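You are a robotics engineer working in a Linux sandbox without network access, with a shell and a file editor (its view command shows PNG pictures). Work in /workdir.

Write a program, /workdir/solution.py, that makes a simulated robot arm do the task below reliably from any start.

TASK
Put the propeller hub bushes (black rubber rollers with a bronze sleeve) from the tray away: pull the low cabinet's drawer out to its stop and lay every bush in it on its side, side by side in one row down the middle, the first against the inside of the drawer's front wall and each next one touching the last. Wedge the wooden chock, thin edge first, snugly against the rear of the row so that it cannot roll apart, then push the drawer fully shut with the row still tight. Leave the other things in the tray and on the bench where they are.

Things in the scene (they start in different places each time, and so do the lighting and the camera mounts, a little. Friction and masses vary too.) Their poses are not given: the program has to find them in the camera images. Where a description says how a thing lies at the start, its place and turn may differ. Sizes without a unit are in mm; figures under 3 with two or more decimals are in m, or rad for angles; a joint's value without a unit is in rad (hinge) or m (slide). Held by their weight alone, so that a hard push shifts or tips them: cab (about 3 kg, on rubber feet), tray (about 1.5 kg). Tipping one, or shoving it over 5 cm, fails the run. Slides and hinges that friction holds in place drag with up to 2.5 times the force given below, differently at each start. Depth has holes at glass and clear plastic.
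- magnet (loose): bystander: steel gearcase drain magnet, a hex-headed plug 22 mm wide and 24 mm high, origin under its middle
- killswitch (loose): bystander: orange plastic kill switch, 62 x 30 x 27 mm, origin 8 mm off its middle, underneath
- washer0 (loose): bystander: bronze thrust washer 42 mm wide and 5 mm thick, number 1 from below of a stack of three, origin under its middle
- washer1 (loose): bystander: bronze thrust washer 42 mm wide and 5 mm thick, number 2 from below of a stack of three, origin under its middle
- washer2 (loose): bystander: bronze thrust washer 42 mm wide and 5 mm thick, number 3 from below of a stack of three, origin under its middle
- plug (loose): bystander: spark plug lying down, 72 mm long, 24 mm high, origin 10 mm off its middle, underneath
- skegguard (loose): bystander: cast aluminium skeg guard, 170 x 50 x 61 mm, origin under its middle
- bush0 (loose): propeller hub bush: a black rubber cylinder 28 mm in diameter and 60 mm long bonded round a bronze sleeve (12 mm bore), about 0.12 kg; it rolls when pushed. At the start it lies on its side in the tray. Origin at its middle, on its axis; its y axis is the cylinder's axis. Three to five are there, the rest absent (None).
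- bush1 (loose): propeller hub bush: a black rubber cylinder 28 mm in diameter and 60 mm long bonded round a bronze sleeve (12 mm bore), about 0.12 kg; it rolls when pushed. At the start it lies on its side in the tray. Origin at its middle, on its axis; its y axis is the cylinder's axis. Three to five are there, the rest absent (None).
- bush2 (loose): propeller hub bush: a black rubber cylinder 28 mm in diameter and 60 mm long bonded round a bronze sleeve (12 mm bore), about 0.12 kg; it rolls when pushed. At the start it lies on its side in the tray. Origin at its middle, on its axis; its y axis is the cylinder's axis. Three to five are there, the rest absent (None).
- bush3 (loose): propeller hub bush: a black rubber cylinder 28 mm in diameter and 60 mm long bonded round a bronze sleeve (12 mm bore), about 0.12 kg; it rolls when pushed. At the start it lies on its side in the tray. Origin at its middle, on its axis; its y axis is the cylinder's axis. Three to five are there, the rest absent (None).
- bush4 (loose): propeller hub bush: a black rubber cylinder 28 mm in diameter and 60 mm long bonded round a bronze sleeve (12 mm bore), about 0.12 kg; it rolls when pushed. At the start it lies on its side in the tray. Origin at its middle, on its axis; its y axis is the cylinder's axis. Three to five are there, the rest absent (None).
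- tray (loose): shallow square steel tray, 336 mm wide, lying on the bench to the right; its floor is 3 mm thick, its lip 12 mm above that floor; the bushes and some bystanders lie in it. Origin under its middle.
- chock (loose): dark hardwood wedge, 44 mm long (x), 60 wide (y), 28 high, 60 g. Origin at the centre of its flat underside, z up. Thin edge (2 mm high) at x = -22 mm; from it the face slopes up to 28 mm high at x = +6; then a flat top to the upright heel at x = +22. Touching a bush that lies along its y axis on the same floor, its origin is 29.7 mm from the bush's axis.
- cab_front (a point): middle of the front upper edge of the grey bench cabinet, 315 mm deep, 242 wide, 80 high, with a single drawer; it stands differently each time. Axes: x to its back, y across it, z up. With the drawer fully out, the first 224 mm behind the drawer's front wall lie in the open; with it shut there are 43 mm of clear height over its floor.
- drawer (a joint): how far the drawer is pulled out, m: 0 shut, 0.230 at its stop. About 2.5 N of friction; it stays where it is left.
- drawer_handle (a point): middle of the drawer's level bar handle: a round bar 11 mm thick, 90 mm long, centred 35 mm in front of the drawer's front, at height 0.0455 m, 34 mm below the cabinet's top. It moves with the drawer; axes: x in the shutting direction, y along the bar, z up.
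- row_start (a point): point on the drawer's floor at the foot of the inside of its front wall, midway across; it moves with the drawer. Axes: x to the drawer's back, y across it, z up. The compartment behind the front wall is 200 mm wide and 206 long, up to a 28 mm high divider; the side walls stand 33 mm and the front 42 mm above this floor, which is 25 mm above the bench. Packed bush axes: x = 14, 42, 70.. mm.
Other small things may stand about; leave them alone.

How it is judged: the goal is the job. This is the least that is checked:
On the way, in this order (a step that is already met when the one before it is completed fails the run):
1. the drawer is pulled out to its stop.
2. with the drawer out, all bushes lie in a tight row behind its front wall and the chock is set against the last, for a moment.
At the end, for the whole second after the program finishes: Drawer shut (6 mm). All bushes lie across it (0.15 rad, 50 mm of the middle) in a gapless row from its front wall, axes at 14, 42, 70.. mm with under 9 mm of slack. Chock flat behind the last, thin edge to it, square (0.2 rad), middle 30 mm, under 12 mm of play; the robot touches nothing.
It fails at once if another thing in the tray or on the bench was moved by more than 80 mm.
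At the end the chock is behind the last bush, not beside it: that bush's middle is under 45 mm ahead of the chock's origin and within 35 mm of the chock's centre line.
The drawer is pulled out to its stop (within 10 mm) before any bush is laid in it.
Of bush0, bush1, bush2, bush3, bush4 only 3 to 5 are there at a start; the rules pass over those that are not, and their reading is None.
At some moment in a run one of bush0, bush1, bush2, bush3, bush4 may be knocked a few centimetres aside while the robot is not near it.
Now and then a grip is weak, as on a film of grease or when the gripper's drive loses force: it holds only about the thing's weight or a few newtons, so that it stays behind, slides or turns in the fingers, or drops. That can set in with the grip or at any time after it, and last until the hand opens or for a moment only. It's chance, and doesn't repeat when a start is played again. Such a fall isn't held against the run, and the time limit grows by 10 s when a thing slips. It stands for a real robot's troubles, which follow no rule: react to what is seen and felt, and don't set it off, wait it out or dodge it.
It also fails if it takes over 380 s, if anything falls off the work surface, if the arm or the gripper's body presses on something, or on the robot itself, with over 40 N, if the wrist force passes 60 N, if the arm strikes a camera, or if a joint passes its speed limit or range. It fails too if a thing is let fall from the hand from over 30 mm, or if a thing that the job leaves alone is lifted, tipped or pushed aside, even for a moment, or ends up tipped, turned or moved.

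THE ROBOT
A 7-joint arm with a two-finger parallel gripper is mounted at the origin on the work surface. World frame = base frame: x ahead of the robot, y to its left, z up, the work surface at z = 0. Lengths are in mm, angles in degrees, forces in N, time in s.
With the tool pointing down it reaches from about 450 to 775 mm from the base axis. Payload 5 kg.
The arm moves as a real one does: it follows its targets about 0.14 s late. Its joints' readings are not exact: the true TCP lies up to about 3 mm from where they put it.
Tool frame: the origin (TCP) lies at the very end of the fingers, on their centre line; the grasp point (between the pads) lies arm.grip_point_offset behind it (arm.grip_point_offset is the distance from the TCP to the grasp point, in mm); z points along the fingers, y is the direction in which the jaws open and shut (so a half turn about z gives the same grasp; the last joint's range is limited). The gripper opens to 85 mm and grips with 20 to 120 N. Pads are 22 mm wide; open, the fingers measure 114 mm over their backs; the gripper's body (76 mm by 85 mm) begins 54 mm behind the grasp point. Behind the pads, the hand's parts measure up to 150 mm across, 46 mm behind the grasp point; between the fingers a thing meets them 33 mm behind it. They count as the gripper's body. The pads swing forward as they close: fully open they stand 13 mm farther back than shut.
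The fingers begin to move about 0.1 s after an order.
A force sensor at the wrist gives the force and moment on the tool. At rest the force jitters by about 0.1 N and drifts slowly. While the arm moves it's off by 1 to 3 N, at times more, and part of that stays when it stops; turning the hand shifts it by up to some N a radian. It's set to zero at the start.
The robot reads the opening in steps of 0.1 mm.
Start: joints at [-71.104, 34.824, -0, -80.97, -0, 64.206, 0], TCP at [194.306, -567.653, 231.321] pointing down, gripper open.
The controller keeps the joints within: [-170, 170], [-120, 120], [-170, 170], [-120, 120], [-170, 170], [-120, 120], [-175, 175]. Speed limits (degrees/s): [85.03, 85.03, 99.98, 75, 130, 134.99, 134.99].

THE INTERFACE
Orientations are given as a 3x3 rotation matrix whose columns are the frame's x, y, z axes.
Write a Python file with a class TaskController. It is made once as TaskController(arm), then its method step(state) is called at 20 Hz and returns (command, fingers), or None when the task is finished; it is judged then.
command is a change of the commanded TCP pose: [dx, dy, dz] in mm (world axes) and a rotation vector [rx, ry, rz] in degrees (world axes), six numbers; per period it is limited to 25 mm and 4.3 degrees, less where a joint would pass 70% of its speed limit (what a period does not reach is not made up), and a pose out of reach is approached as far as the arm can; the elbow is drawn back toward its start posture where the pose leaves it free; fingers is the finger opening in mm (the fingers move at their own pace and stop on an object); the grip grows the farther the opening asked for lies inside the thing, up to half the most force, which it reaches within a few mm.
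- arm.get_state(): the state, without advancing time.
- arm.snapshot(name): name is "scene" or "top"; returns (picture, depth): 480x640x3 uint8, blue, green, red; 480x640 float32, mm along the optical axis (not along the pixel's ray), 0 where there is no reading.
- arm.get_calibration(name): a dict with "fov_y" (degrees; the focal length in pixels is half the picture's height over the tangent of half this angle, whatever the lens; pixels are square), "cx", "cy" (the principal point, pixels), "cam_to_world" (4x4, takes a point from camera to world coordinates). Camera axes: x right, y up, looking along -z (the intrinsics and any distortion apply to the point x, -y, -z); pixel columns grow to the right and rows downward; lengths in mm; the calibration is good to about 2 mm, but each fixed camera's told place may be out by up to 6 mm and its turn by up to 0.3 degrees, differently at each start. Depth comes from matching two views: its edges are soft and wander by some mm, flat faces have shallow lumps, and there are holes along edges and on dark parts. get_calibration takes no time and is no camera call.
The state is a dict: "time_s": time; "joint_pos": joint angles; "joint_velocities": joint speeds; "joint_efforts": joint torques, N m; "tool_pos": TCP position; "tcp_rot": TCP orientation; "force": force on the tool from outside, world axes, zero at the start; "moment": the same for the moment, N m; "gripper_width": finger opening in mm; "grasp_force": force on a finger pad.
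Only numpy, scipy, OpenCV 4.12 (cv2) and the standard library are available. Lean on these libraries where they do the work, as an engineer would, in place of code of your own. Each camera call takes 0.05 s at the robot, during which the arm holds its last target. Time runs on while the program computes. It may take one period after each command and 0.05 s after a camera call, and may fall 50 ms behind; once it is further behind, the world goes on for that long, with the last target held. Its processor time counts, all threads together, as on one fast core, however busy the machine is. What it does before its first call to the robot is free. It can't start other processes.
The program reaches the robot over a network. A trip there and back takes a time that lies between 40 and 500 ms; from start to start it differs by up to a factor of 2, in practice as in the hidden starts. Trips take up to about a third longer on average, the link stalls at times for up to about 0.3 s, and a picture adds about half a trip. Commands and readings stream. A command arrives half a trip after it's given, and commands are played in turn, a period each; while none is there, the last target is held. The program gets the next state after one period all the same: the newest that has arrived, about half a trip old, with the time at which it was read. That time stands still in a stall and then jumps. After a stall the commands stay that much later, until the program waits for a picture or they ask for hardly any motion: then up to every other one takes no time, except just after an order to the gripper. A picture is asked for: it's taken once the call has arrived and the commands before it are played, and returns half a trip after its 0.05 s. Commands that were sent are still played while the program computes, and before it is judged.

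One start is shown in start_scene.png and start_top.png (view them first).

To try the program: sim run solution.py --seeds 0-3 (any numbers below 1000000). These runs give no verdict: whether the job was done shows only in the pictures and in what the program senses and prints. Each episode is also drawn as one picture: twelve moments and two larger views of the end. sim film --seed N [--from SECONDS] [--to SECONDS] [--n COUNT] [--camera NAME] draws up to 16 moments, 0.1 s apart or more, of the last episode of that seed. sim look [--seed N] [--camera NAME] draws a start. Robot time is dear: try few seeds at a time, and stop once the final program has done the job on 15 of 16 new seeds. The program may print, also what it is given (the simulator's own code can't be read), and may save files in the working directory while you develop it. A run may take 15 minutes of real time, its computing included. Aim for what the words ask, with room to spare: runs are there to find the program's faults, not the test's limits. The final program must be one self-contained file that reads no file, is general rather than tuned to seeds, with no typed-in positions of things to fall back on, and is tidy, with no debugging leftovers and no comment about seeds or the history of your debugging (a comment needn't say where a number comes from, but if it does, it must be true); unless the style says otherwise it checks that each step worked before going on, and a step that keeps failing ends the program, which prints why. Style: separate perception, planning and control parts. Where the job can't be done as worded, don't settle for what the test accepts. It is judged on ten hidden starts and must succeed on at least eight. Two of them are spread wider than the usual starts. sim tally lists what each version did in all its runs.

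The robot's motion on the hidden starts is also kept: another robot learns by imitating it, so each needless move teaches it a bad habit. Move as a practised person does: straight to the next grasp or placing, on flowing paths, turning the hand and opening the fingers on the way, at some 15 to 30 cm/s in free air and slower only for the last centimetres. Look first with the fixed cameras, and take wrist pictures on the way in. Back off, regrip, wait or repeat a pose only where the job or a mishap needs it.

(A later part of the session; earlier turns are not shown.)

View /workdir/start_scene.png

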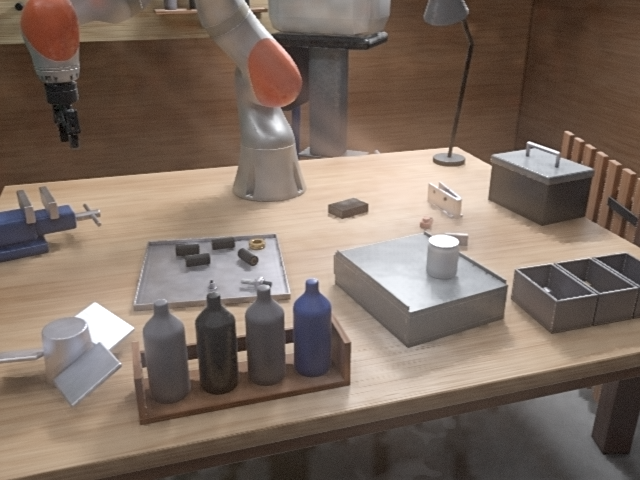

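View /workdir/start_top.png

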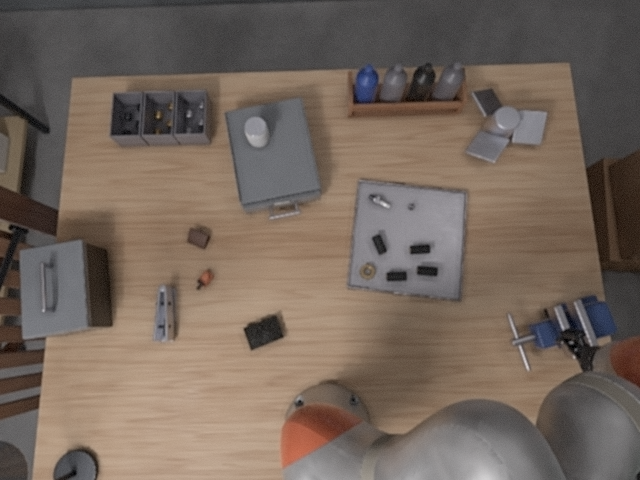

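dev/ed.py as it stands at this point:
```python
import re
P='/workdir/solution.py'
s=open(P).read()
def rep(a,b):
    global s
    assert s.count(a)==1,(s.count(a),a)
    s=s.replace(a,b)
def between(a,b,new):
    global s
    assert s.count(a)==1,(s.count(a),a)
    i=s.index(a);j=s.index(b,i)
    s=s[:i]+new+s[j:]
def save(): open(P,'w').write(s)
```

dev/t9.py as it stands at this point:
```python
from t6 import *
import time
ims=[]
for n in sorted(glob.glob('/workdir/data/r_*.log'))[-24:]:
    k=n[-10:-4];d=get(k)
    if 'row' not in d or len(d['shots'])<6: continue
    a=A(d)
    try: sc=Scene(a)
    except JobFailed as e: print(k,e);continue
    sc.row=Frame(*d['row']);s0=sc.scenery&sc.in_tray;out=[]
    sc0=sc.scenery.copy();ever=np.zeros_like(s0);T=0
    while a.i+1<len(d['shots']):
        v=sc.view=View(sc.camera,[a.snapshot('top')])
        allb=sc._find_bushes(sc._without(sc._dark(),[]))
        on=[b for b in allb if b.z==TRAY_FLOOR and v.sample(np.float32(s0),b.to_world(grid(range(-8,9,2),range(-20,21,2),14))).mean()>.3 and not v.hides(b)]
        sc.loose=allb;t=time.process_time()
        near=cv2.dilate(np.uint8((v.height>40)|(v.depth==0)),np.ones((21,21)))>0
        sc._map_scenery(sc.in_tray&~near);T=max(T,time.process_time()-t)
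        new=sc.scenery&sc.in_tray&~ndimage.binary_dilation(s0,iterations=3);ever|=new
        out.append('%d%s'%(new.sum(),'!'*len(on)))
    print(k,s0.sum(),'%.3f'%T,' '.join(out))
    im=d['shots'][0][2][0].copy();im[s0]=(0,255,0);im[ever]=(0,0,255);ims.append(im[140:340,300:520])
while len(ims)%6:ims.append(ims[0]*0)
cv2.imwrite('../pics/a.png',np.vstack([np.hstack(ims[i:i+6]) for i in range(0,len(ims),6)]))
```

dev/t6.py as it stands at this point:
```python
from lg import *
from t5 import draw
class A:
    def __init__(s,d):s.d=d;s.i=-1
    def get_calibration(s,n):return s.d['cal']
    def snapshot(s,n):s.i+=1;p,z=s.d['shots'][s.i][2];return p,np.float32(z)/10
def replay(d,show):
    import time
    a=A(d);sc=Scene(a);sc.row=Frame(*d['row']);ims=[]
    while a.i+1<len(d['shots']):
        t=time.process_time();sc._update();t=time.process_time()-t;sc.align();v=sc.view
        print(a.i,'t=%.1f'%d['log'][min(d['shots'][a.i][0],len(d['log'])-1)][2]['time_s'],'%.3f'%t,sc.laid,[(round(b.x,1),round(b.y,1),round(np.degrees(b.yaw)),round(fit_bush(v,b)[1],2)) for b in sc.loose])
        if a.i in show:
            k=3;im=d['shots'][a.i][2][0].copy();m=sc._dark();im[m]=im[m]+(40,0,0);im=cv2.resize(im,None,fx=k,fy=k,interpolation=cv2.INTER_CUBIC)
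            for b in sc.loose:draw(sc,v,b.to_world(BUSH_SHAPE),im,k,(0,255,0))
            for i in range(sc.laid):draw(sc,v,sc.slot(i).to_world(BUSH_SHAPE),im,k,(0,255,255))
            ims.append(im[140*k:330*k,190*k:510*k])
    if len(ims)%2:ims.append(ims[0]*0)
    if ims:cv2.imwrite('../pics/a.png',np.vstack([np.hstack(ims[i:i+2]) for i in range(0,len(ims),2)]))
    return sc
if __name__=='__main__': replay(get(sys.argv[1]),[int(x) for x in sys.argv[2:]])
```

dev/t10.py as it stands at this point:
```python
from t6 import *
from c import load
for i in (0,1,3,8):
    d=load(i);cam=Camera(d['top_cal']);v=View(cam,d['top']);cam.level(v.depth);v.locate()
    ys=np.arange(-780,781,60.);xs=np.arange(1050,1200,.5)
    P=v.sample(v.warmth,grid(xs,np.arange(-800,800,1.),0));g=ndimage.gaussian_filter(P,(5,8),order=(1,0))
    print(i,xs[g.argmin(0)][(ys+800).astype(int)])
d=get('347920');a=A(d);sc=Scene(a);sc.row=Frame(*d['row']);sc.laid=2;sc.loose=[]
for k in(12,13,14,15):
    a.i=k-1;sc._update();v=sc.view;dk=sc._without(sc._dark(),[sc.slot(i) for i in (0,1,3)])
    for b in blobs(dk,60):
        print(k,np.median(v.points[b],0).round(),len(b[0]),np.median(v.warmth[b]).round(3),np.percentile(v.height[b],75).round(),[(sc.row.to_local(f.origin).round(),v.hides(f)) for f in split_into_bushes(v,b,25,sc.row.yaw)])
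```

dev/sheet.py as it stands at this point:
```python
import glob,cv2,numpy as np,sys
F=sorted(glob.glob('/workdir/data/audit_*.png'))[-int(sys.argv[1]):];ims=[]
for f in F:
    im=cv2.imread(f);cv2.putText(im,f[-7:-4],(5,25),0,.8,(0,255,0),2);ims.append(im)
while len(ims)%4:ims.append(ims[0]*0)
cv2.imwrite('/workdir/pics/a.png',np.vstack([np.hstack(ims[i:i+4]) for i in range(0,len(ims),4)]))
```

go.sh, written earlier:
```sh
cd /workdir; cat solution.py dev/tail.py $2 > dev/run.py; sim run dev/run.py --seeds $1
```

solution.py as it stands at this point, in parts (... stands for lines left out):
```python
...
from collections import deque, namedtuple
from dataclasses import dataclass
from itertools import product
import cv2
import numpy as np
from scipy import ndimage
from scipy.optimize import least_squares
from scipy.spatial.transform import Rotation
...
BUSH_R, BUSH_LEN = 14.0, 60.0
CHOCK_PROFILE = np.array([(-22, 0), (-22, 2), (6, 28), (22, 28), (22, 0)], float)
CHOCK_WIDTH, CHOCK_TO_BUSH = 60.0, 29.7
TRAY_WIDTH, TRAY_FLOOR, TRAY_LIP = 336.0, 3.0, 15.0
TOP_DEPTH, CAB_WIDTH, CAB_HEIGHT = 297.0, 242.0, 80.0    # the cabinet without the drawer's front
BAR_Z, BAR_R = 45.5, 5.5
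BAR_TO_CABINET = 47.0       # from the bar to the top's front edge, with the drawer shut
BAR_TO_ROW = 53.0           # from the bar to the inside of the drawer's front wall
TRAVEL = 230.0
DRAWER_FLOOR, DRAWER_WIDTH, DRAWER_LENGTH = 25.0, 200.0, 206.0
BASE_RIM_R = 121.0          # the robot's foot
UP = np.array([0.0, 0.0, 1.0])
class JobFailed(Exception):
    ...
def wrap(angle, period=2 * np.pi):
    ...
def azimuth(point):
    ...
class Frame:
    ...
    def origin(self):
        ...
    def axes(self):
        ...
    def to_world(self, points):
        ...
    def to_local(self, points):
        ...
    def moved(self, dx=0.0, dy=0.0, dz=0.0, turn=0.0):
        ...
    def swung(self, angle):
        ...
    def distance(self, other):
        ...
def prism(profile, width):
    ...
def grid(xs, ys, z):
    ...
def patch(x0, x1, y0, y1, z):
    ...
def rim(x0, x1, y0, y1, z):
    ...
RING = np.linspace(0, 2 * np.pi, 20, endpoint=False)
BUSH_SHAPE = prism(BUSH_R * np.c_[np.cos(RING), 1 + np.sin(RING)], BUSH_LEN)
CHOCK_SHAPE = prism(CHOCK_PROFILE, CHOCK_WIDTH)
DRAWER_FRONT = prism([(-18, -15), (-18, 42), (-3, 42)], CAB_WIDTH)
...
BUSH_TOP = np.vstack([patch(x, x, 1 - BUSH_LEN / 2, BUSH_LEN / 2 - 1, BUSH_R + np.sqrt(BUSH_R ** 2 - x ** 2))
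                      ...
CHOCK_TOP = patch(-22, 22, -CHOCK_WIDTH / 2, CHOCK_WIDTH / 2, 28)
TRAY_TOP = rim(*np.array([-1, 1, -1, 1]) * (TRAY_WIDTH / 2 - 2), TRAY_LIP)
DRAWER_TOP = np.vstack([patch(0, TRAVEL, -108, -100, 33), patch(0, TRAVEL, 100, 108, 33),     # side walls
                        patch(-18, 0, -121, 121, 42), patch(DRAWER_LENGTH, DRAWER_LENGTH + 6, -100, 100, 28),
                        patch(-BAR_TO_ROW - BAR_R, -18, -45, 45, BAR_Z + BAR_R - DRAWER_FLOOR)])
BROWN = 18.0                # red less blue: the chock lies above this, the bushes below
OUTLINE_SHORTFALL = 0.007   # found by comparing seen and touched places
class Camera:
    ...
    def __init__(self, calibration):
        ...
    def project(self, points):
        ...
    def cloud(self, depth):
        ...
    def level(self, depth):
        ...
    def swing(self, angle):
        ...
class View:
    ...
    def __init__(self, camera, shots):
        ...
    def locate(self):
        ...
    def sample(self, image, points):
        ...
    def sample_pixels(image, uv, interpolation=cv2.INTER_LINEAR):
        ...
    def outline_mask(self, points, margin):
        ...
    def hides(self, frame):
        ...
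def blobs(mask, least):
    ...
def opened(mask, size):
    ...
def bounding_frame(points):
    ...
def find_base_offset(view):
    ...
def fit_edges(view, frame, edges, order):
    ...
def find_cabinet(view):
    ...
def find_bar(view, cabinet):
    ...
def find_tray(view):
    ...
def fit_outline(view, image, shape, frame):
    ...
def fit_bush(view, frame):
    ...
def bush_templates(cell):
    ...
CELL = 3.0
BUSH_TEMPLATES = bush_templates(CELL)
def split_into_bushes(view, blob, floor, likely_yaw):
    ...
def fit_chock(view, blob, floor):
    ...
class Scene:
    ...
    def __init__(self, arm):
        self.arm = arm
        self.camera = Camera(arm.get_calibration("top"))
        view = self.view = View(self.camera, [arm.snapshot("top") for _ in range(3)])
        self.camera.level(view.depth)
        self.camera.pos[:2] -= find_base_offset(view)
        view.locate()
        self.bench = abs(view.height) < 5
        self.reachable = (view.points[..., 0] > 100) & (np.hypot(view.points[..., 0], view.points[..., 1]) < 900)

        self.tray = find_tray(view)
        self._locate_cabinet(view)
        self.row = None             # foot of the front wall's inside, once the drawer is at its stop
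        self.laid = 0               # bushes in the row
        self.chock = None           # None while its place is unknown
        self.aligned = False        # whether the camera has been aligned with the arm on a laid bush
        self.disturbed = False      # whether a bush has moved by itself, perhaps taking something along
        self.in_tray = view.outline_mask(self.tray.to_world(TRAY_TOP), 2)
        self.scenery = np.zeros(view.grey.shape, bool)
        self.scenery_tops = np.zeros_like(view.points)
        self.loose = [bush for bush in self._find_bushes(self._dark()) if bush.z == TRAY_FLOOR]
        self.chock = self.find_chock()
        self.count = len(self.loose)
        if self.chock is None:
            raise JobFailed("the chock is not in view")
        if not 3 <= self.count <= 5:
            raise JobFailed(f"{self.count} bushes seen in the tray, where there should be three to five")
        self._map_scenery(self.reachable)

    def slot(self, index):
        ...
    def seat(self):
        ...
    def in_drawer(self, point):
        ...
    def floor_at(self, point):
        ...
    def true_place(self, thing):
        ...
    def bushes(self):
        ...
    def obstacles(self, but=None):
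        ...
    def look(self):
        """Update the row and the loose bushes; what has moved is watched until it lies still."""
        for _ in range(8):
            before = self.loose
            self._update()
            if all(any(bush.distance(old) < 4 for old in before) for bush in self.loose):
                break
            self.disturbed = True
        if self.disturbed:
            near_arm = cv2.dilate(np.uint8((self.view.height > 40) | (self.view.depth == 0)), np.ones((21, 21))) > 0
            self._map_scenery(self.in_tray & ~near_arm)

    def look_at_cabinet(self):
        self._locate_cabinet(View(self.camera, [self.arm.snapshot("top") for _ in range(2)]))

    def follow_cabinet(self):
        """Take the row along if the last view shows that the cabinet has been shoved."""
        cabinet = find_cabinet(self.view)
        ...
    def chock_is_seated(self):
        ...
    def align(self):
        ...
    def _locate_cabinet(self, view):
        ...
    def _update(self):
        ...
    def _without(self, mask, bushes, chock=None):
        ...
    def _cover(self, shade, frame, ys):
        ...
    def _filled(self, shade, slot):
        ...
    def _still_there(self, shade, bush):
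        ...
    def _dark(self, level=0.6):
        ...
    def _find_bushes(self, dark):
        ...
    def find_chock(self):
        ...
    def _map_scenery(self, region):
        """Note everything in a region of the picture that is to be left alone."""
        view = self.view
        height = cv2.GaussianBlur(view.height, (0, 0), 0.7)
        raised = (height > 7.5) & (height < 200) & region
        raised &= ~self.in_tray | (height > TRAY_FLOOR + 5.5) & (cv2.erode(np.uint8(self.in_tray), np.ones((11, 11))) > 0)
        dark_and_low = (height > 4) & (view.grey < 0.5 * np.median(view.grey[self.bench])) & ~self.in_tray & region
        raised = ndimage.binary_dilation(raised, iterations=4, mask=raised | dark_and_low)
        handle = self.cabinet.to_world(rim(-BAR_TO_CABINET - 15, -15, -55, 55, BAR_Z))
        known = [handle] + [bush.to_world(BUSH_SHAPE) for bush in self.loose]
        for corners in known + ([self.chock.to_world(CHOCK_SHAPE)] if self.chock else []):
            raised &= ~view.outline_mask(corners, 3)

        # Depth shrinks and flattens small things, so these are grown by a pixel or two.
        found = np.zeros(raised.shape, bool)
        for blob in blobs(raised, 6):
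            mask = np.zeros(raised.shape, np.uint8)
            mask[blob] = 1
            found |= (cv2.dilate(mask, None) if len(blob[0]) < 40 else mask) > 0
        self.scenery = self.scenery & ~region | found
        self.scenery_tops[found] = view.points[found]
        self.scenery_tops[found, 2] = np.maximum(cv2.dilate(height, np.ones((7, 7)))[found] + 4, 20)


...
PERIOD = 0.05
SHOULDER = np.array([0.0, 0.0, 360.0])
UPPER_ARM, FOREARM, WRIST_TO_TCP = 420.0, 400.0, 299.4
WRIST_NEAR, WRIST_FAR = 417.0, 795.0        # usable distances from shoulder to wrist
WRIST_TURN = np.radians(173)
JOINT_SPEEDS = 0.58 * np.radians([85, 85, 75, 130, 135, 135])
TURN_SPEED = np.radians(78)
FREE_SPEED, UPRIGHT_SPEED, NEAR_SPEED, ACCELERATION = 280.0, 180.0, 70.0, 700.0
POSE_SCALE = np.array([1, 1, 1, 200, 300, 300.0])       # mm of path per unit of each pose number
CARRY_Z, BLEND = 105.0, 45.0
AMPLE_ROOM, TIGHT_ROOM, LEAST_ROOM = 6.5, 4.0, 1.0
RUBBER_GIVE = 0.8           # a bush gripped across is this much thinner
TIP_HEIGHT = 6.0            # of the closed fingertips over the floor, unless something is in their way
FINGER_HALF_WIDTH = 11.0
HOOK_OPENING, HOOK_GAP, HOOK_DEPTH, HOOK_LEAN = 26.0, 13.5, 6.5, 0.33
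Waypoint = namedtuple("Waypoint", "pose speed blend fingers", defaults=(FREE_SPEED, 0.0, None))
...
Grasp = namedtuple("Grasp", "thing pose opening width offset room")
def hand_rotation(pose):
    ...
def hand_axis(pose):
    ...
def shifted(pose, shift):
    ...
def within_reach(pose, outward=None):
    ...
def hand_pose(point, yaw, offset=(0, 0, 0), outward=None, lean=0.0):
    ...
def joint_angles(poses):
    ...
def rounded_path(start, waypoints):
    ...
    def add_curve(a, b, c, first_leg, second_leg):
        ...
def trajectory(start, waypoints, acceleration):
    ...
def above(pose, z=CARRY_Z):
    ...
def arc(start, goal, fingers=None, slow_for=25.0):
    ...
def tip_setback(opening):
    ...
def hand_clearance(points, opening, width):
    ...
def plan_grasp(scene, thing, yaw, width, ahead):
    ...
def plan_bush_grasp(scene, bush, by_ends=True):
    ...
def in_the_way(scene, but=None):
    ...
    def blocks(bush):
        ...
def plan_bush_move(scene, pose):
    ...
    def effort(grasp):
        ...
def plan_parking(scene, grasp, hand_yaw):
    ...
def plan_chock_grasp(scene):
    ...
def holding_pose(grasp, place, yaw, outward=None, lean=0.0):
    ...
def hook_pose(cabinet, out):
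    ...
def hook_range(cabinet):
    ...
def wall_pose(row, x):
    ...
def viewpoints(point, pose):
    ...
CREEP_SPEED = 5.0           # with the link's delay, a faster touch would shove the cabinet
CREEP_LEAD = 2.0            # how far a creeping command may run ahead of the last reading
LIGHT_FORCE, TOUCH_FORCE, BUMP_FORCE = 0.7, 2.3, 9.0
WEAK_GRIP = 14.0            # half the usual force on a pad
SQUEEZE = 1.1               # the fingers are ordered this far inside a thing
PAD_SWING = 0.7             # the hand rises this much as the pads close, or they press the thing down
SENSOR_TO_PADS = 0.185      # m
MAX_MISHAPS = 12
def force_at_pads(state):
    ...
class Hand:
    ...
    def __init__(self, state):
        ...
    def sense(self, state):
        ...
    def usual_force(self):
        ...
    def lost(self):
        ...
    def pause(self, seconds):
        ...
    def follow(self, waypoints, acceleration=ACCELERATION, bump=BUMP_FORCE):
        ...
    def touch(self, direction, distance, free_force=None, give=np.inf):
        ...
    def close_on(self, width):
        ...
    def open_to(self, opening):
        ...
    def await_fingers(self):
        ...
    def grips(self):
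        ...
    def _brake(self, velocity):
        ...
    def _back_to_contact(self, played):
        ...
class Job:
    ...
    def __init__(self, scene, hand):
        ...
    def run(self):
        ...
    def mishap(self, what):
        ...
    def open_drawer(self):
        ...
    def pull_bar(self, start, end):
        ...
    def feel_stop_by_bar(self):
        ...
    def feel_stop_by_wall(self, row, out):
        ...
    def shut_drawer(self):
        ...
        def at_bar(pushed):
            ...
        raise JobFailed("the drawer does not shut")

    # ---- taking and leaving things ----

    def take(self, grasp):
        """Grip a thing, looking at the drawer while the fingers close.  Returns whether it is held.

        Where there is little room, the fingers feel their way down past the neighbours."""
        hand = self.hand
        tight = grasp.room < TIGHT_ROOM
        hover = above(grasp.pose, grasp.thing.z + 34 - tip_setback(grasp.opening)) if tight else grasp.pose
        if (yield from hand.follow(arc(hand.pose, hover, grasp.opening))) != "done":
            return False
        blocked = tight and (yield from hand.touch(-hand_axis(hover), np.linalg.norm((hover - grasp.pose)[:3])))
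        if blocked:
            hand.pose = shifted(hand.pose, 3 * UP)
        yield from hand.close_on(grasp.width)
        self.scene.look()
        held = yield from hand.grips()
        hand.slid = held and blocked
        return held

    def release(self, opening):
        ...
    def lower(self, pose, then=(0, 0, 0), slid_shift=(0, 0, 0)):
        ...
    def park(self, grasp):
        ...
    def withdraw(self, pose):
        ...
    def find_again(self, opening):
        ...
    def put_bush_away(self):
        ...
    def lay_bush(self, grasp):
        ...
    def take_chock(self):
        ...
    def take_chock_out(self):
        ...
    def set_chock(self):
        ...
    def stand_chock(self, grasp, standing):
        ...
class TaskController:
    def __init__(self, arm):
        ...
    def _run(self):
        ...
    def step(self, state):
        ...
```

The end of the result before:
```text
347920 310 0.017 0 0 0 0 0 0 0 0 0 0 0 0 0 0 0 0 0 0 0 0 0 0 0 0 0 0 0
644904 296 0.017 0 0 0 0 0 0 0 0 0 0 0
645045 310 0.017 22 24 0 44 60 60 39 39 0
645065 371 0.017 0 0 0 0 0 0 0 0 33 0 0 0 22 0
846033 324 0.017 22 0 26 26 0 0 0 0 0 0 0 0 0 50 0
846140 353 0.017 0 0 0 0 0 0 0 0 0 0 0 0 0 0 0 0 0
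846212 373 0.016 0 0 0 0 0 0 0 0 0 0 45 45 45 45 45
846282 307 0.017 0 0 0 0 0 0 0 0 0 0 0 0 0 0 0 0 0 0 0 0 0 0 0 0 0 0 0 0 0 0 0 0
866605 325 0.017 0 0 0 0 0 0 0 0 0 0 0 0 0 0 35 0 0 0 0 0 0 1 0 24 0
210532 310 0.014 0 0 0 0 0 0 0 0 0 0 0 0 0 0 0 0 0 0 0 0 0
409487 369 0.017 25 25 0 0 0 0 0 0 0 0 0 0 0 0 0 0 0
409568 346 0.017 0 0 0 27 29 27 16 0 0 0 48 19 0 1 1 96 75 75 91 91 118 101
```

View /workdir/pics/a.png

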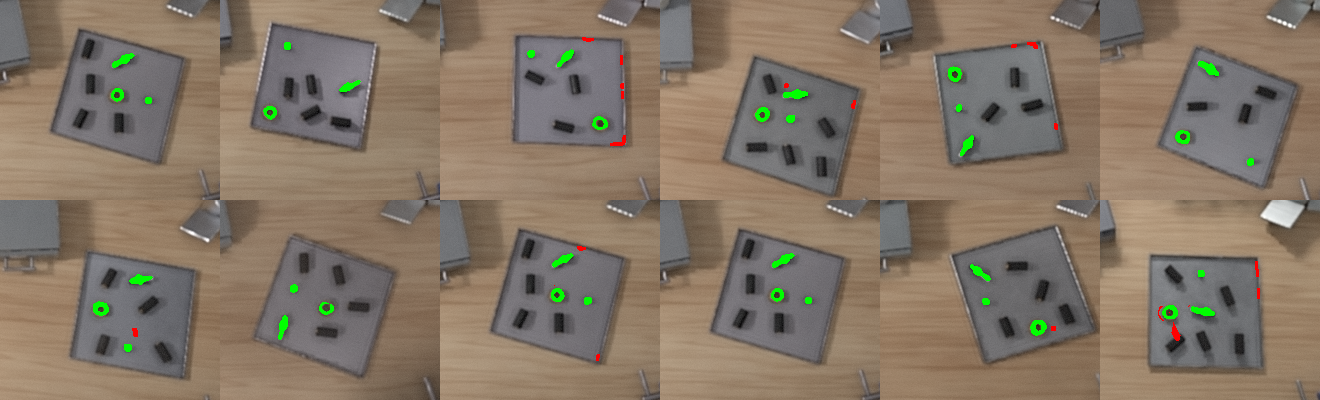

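```bash
cd /workdir/dev; cat > e22.py <<'EOF'
from ed import *
rep("        if self.disturbed:\n","        if self.disturbed and self.chock:\n")
rep('''        raised &= ~self.in_tray | (height > TRAY_FLOOR + 5.5) & (cv2.erode(np.uint8(self.in_tray), np.ones((11, 11))) > 0)
''','''        inside_lip = cv2.erode(np.uint8(self.in_tray), np.ones((13, 13))) > 0
        raised &= ~self.in_tray | inside_lip & (height > TRAY_FLOOR + 5.5)
''')
between('''        known = [handle]''','''
        # Depth shrinks''','''        for corners in [handle, self.chock.to_world(CHOCK_SHAPE)] + [b.to_world(BUSH_SHAPE) for b in self.loose]:
            elsewhere = ~view.outline_mask(corners, 3)
            raised &= elsewhere
            self.scenery &= elsewhere
''')
save()
EOF
python3 e22.py; python3 t9.py; cat > t10.py <<'EOF'
from t6 import *
d=get('409568');a=A(d);sc=Scene(a);sc.row=Frame(*d['row'])
while a.i+1<len(d['shots']):
    sc.look();sc.align()
    for b in sc.loose:
        if abs(b.x-475)<3: print(a.i,[(round(g.room,1),g.opening,g.offset.round()) for g in (plan_bush_grasp(sc,b),plan_bush_grasp(sc,b,False))])
d=get('409487');a=A(d);sc=Scene(a);sc.row=Frame(*d['row'])
while a.i+1<len(d['shots']): sc.look();sc.align()
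sc.chock=None;sc.chock=sc.find_chock();g=plan_chock_grasp(sc);print(g.room,g.opening,g.offset,sc.row.to_local(sc.chock.origin))
EOF
python3 t10.py
```

```text
347920 310 0.018 0 0 0 0 0 0 0 0 0 0 0 0 0 0 0 0 0 0 0 0 0 0 0 0 0 0 0
644904 296 0.018 0 0 0 0 0 0 0 0 0 0 0
645045 310 0.017 0 0 0 0 0 0 0 0 0
645065 371 0.017 0 0 0 0 0 0 0 0 0 0 0 0 22 0
846033 324 0.017 0 0 0 0 0 0 0 0 0 0 0 0 0 34 0
846140 353 0.017 0 0 0 0 0 0 0 0 0 0 0 0 0 0 0 0 0
846212 373 0.017 0 0 0 0 0 0 0 0 0 0 45 45 45 45 45
846282 307 0.018 0 0 0 0 0 0 0 0 0 0 0 0 0 0 0 0 0 0 0 0 0 0 0 0 0 0 0 0 0 0 0 0
866605 325 0.018 0 0 0 0 0 0 0 0 0 0 0 0 0 0 0 0 0 0 0 0 0 1 0 0 0
210532 310 0.017 0 0 0 0 0 0 0 0 0 0 0 0 0 0 0 0 0 0 0 0 0
409487 369 0.017 25 25 0 0 0 0 0 0 0 0 0 0 0 0 0 0 0
409568 346 0.017 0 0 0 0 2 0 0 0 0 0 0 0 0 1 1 96 75 75 91 91 91 101
16 [(6.5, 76.0, array([-2.,  0., -9.])), (6.5, 43.2, array([ 4.,  0., -8.]))]
17 [(6.5, 76.0, array([-2.,  0., -9.])), (6.5, 43.2, array([ 4.,  0., -8.]))]
19 [(6.5, 76.0, array([ -2.,   0., -13.])), (1.5, 33.2, array([-0.,  0., -8.]))]
20 [(6.5, 76.0, array([ -2.,   0., -13.])), (1.5, 33.2, array([-0.,  0., -8.]))]
22 [(6.5, 76.0, array([ -2.,   0., -13.])), (1, 35.2, array([-0.,  0., -8.]))]
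23 [(6.5, 76.0, array([ -2.,   0., -13.])), (1, 35.2, array([-0.,  0., -8.]))]
24 [(6.5, 76.0, array([ -2.,   0., -13.])), (np.float64(1.8), 39.2, array([-0.,  0., -4.]))]
-7.191141514204702 66.0 [ -2.           0.         -13.18704576] [180.38355391 164.61306511 -25.        ]
```

```bash
cd /workdir/dev; cat > e23.py <<'EOF'
from ed import *
rep('''        self.disturbed = False      # whether a bush has moved by itself, perhaps taking something along
''','')
rep('''        self.scenery_tops = np.zeros_like(view.points)
''','''        self.scenery_tops = np.zeros_like(view.points)
        self.stale = np.zeros(view.grey.shape, bool)    # where a rolling bush may have moved the scenery
''')
between('''            if all(any(bush.distance(old) < 4 for old in before)''','''    def look_at_cabinet''','''            moved = [bush for bush in self.loose if all(bush.distance(old) >= 4 for old in before)]
            if not moved:
                break
            self.stale |= self.in_tray & any(bush.z == TRAY_FLOOR for bush in moved)
        if self.stale.any() and self.chock:
            near_arm = cv2.dilate(np.uint8((self.view.height > 40) | (self.view.depth == 0)), np.ones((21, 21))) > 0
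            self._map_scenery(self.stale & ~near_arm)
            self.stale &= near_arm

    def unsure_round(self, thing):
        """Whether the scenery round a thing may have moved since it was last seen."""
        return self.stale[self.view.outline_mask(thing.to_world(rim(-30, 30, -50, 50, 14)), 0)].any()

''')
rep("        tight = grasp.room < TIGHT_ROOM\n","        tight = grasp.room < TIGHT_ROOM or self.scene.unsure_round(grasp.thing)\n")
rep("Where there is little room, the fingers feel","Where there may be little room, the fingers feel")
save()
EOF
python3 e23.py; sed -i 's/print(a.i,\[(round/print(a.i,sc.unsure_round(b),[(round/' t10.py; python3 t10.py; bash go.sh 12-15 dev/audit.py; python3 sheet.py 4
```

View /workdir/pics/a.png

```text
16 True [(6.5, 76.0, array([-2.,  0., -9.])), (np.float64(6.4), 43.2, array([-0.,  0., -8.]))]
17 True [(6.5, 76.0, array([-2.,  0., -9.])), (np.float64(6.4), 43.2, array([-0.,  0., -8.]))]
19 False [(6.5, 76.0, array([-2.,  0., -9.])), (1.5, 33.2, array([-0.,  0., -8.]))]
20 False [(6.5, 76.0, array([-2.,  0., -9.])), (1.5, 33.2, array([-0.,  0., -8.]))]
22 False [(6.5, 76.0, array([-2.,  0., -9.])), (1.5, 33.2, array([-0.,  0., -8.]))]
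23 False [(6.5, 76.0, array([-2.,  0., -9.])), (1.5, 33.2, array([-0.,  0., -8.]))]
24 False [(6.5, 76.0, array([-2.,  0., -9.])), (1.5, 33.2, array([-0.,  0., -8.]))]
-7.191141514204702 66.0 [ -2.           0.         -13.18704576] [180.38355391 164.61306511 -25.        ]
seed 12: ran (75.48 s, 0.19 s of it while the program computed)
  peaks (forces smoothed over 0.04 s; joint_speed as a share of its limit): {'wrist_N': 17.59, 'joint_speed': 0.58}
  printed:
    802068; bar -0.8; 7s out 2.5; n 3 cab 632 146 dx 2.9; 14s out 6.4;(e0.1)19.6 s: missed a bush
     look7 laid 1 loose 1 -> 2 [67.8, 17.7] []
     align 0.15 deg; 29s out 3.1;(e1.9) 37s out 4.4;(e0.6)43.4 s: the chock slipped from the fingers
     52s down 1.6; 53s out -2.5; 59s in 4.7; bar -2.5; T=61 cabmove [0.8 2.2] 0.4; AUDIT laid 3 chock (array([-0.5,  0.3]), np.float64(0.8))
    Done: 3 bushes laid and chocked, drawer shut.
     peaks [9, 9, 8, 7, 18, 4, 14]
seed 13: ran (65.1 s, 0.23 s of it while the program computed)
  peaks (forces smoothed over 0.04 s; joint_speed as a share of its limit): {'wrist_N': 21.41, 'joint_speed': 0.56}
  printed:
    802068; bar -2.3; 7s out 6.3; n 3 cab 704 97 dx -1.1; 15s out 4.5;(e2.0) align 0.14 deg; 24s out 2.5;(e2.5) 32s out 3.1;(e1.9) 40s down 1.9; 41s out 4.3; 49s in 4.5; bar -3.2; T=51 cabmove [-0.3  0.4] -0.1; AUDIT laid 2 chock None
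    Done: 3 bushes laid and chocked, drawer shut.
     peaks [12, 10, 11, 8, 20, 4, 17]
seed 14: ran (99.34 s, 0.31 s of it while the program computed)
  peaks (forces smoothed over 0.04 s; joint_speed as a share of its limit): {'wrist_N': 19.51, 'joint_speed': 0.56}
  printed:
    802003; bar -0.3; 7s out 7.6; n 5 cab 671 110 dx -2.2; 15s out 1.9;(e4.6) align -0.17 deg;20.1 s: a bush slipped from the fingers
     look7 laid 1 loose 3 -> 4 [0.0, 0.0, 0.0, 113.7] []
    26.2 s: a bush slipped from the fingers
     look10 laid 1 loose 3 -> 4 [0.0, 0.0, 0.0, 113.8] []
     34s out 3.5;(e1.5) 42s out 3.7;(e1.3) 50s out 2.4;(e2.6)55.3 s: missed a bush
     look20 laid 4 loose 0 -> 1 [] []
    
     grasp [ 393. -216.   15.] room 6.4 76.0 [-6.  0. -2.] True
     61s down MISS 12.5; 67s out 2.9;(e2.1) 75s down 1.6; 77s out 0.3; 83s in 4.3; bar -0.1; T=85 cabmove [-0.4  0.3] -0.1; AUDIT laid 5 chock (array([13.3,  0.5]), np.float64(4.0))
    Done: 5 bushes laid and chocked, drawer shut.
     peaks [8, 10, 8, 9, 8, 7, 8, 18, 4, 13]
seed 15: ran (80.23 s, 0.27 s of it while the program computed)
  peaks (forces smoothed over 0.04 s; joint_speed as a share of its limit): {'wrist_N': 20.68, 'joint_speed': 0.57}
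  printed:
    802123; bar -3.6; 7s out 4.2; n 5 cab 737 84 dx 1.1; 15s out 4.3;(e2.2) align -0.11 deg; 22s out 3.1;(e1.9) 30s out 1.9;(e3.1) 38s out MISS 2.8;38.9 s: a bush was not felt to touch firmly; the next picture of the row decides
     look11 laid 4 loose 1 -> 1 [82.4] []
    (e2.3) 46s out 3.1;(e1.9) 55s down 2.0; 56s out 1.6; 63s in 4.6; bar -1.2; T=66 cabmove [-0.  -0.2] 0.1; AUDIT laid 5 chock (array([-2.5, -1.3]), np.float64(2.1))
    Done: 5 bushes laid and chocked, drawer shut.
     peaks [10, 13, 11, 11, 2, 8, 18, 3, 18]
seed 12 drawn, picture: /workdir/pics/film_39_12.png
seed 13 drawn, picture: /workdir/pics/film_39_13.png
seed 14 drawn, picture: /workdir/pics/film_39_14.png
seed 15 drawn, picture: /workdir/pics/film_39_15.png
4 run
```

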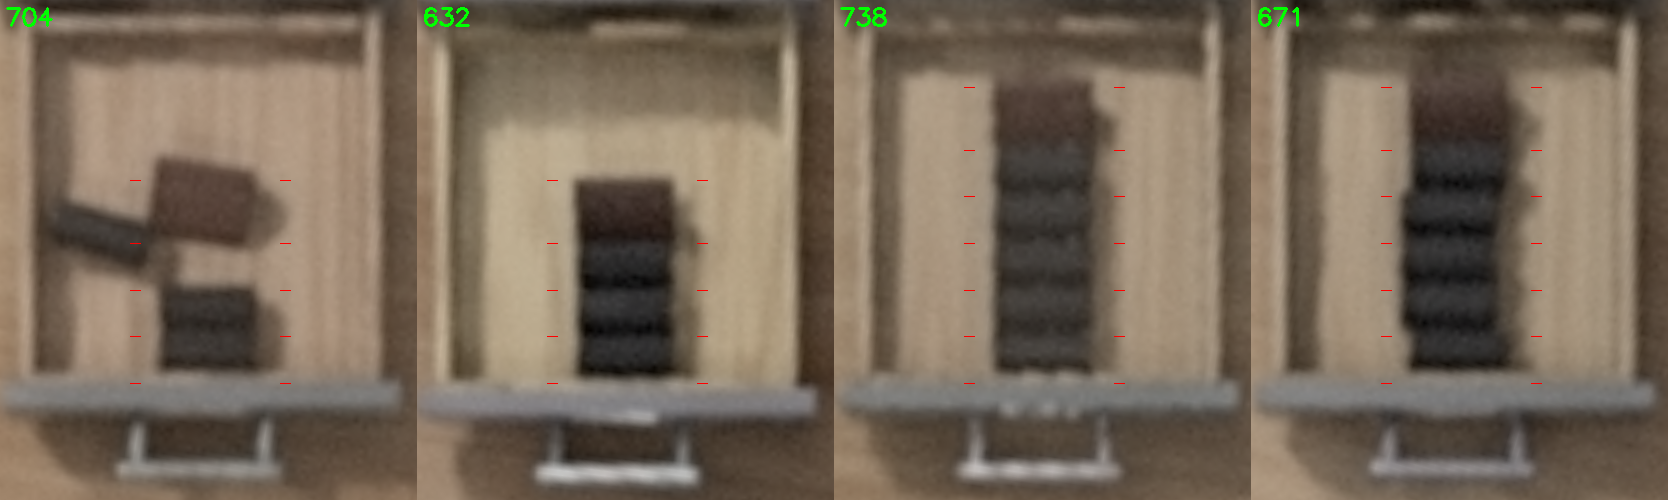

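```bash
cd /workdir; sim film --seed 13 --from 40 --to 65 --n 16 --camera scene; sim film --seed 12 --from 15.5 --to 20 --n 16 --camera top; sim film --seed 14 --from 51 --to 55.5 --n 16 --camera top
```

```text
picture: /workdir/pics/part_4_13.png
picture: /workdir/pics/part_5_12.png
picture: /workdir/pics/part_6_14.png
```

View /workdir/pics/part_4_13.png

View /workdir/pics/part_5_12.png

View /workdir/pics/part_6_14.png

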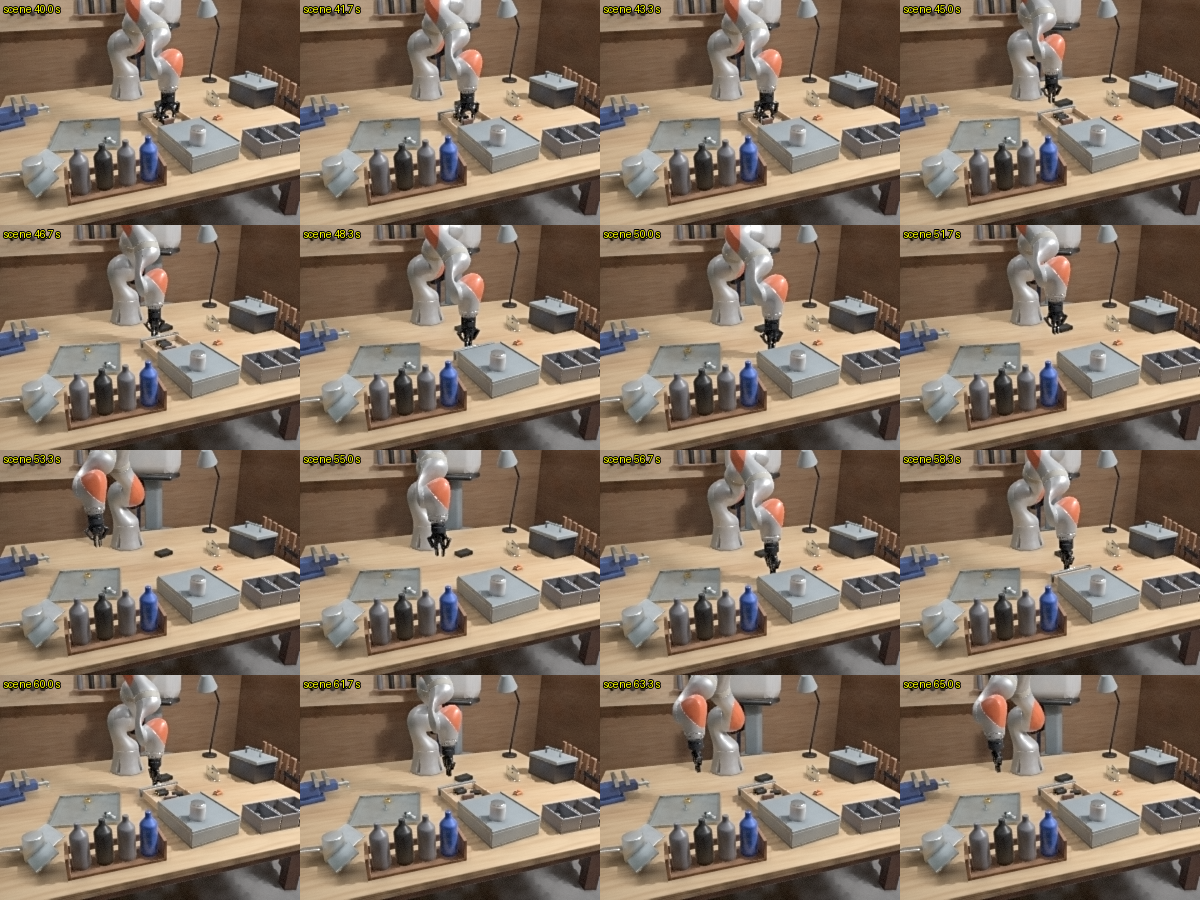

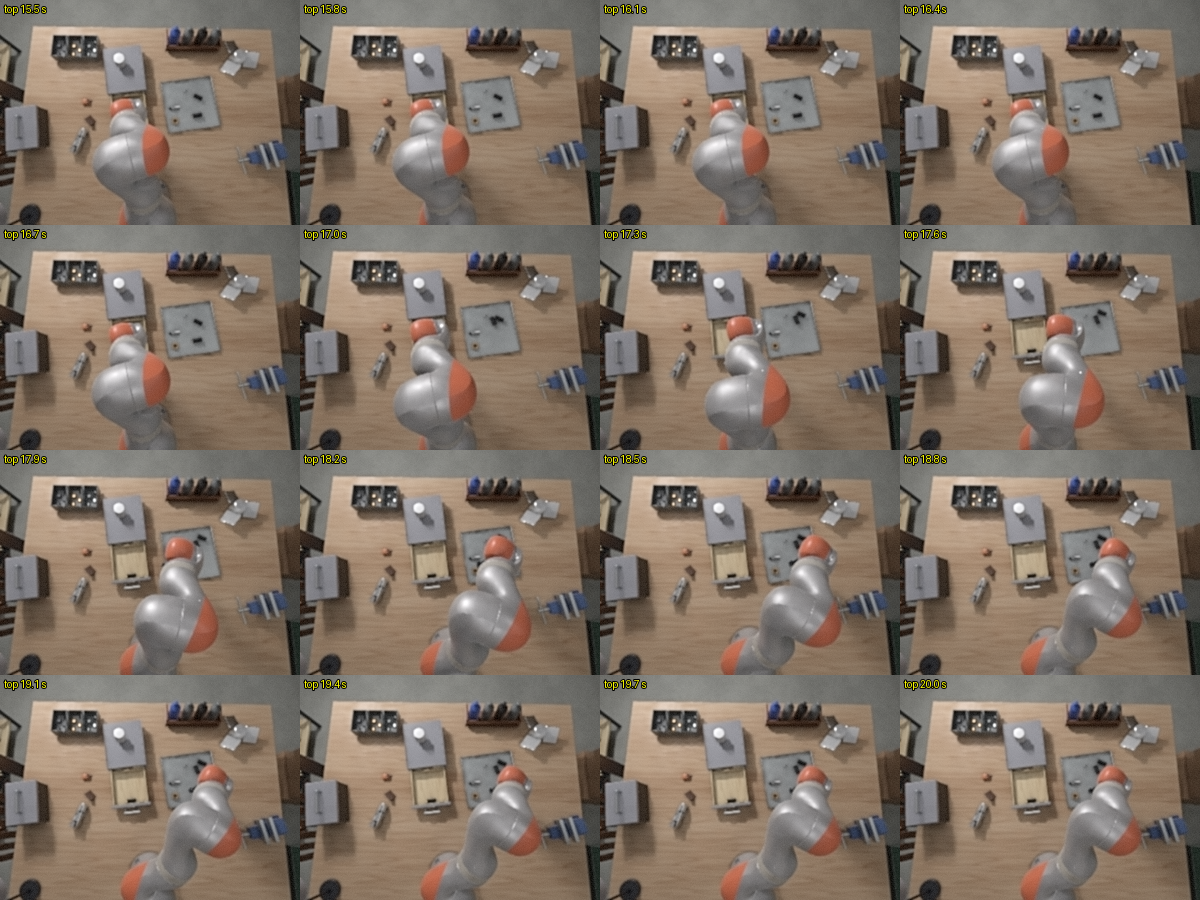

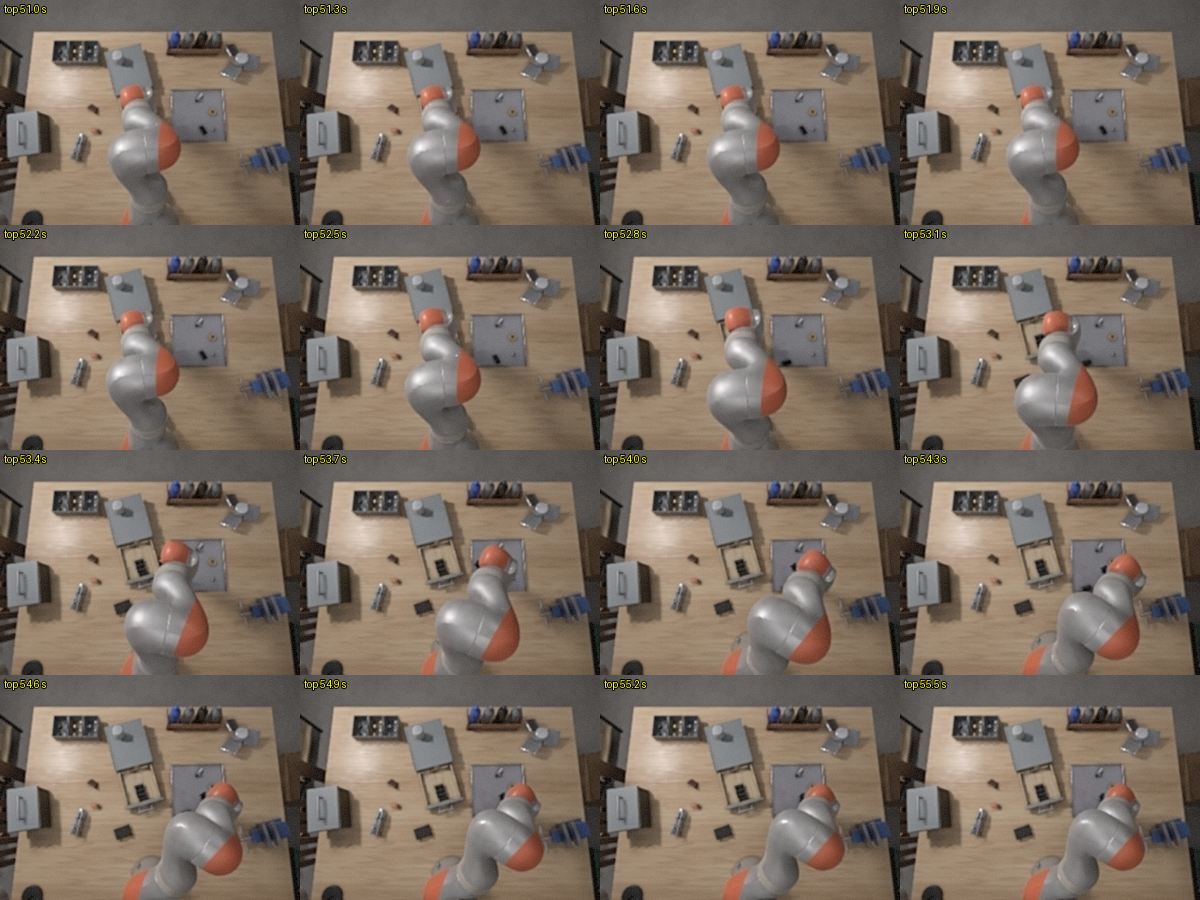

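```bash
cd /workdir; sim film --seed 13 --from 45.2 --to 47.6 --n 4 --camera scene; ls data/r_*802068*.log; ls -t pics/part* | head -1
```

```text
picture: /workdir/pics/part_7_13.png
data/r_226802068.log
pics/part_7_13.png
```

View /workdir/pics/part_7_13.png

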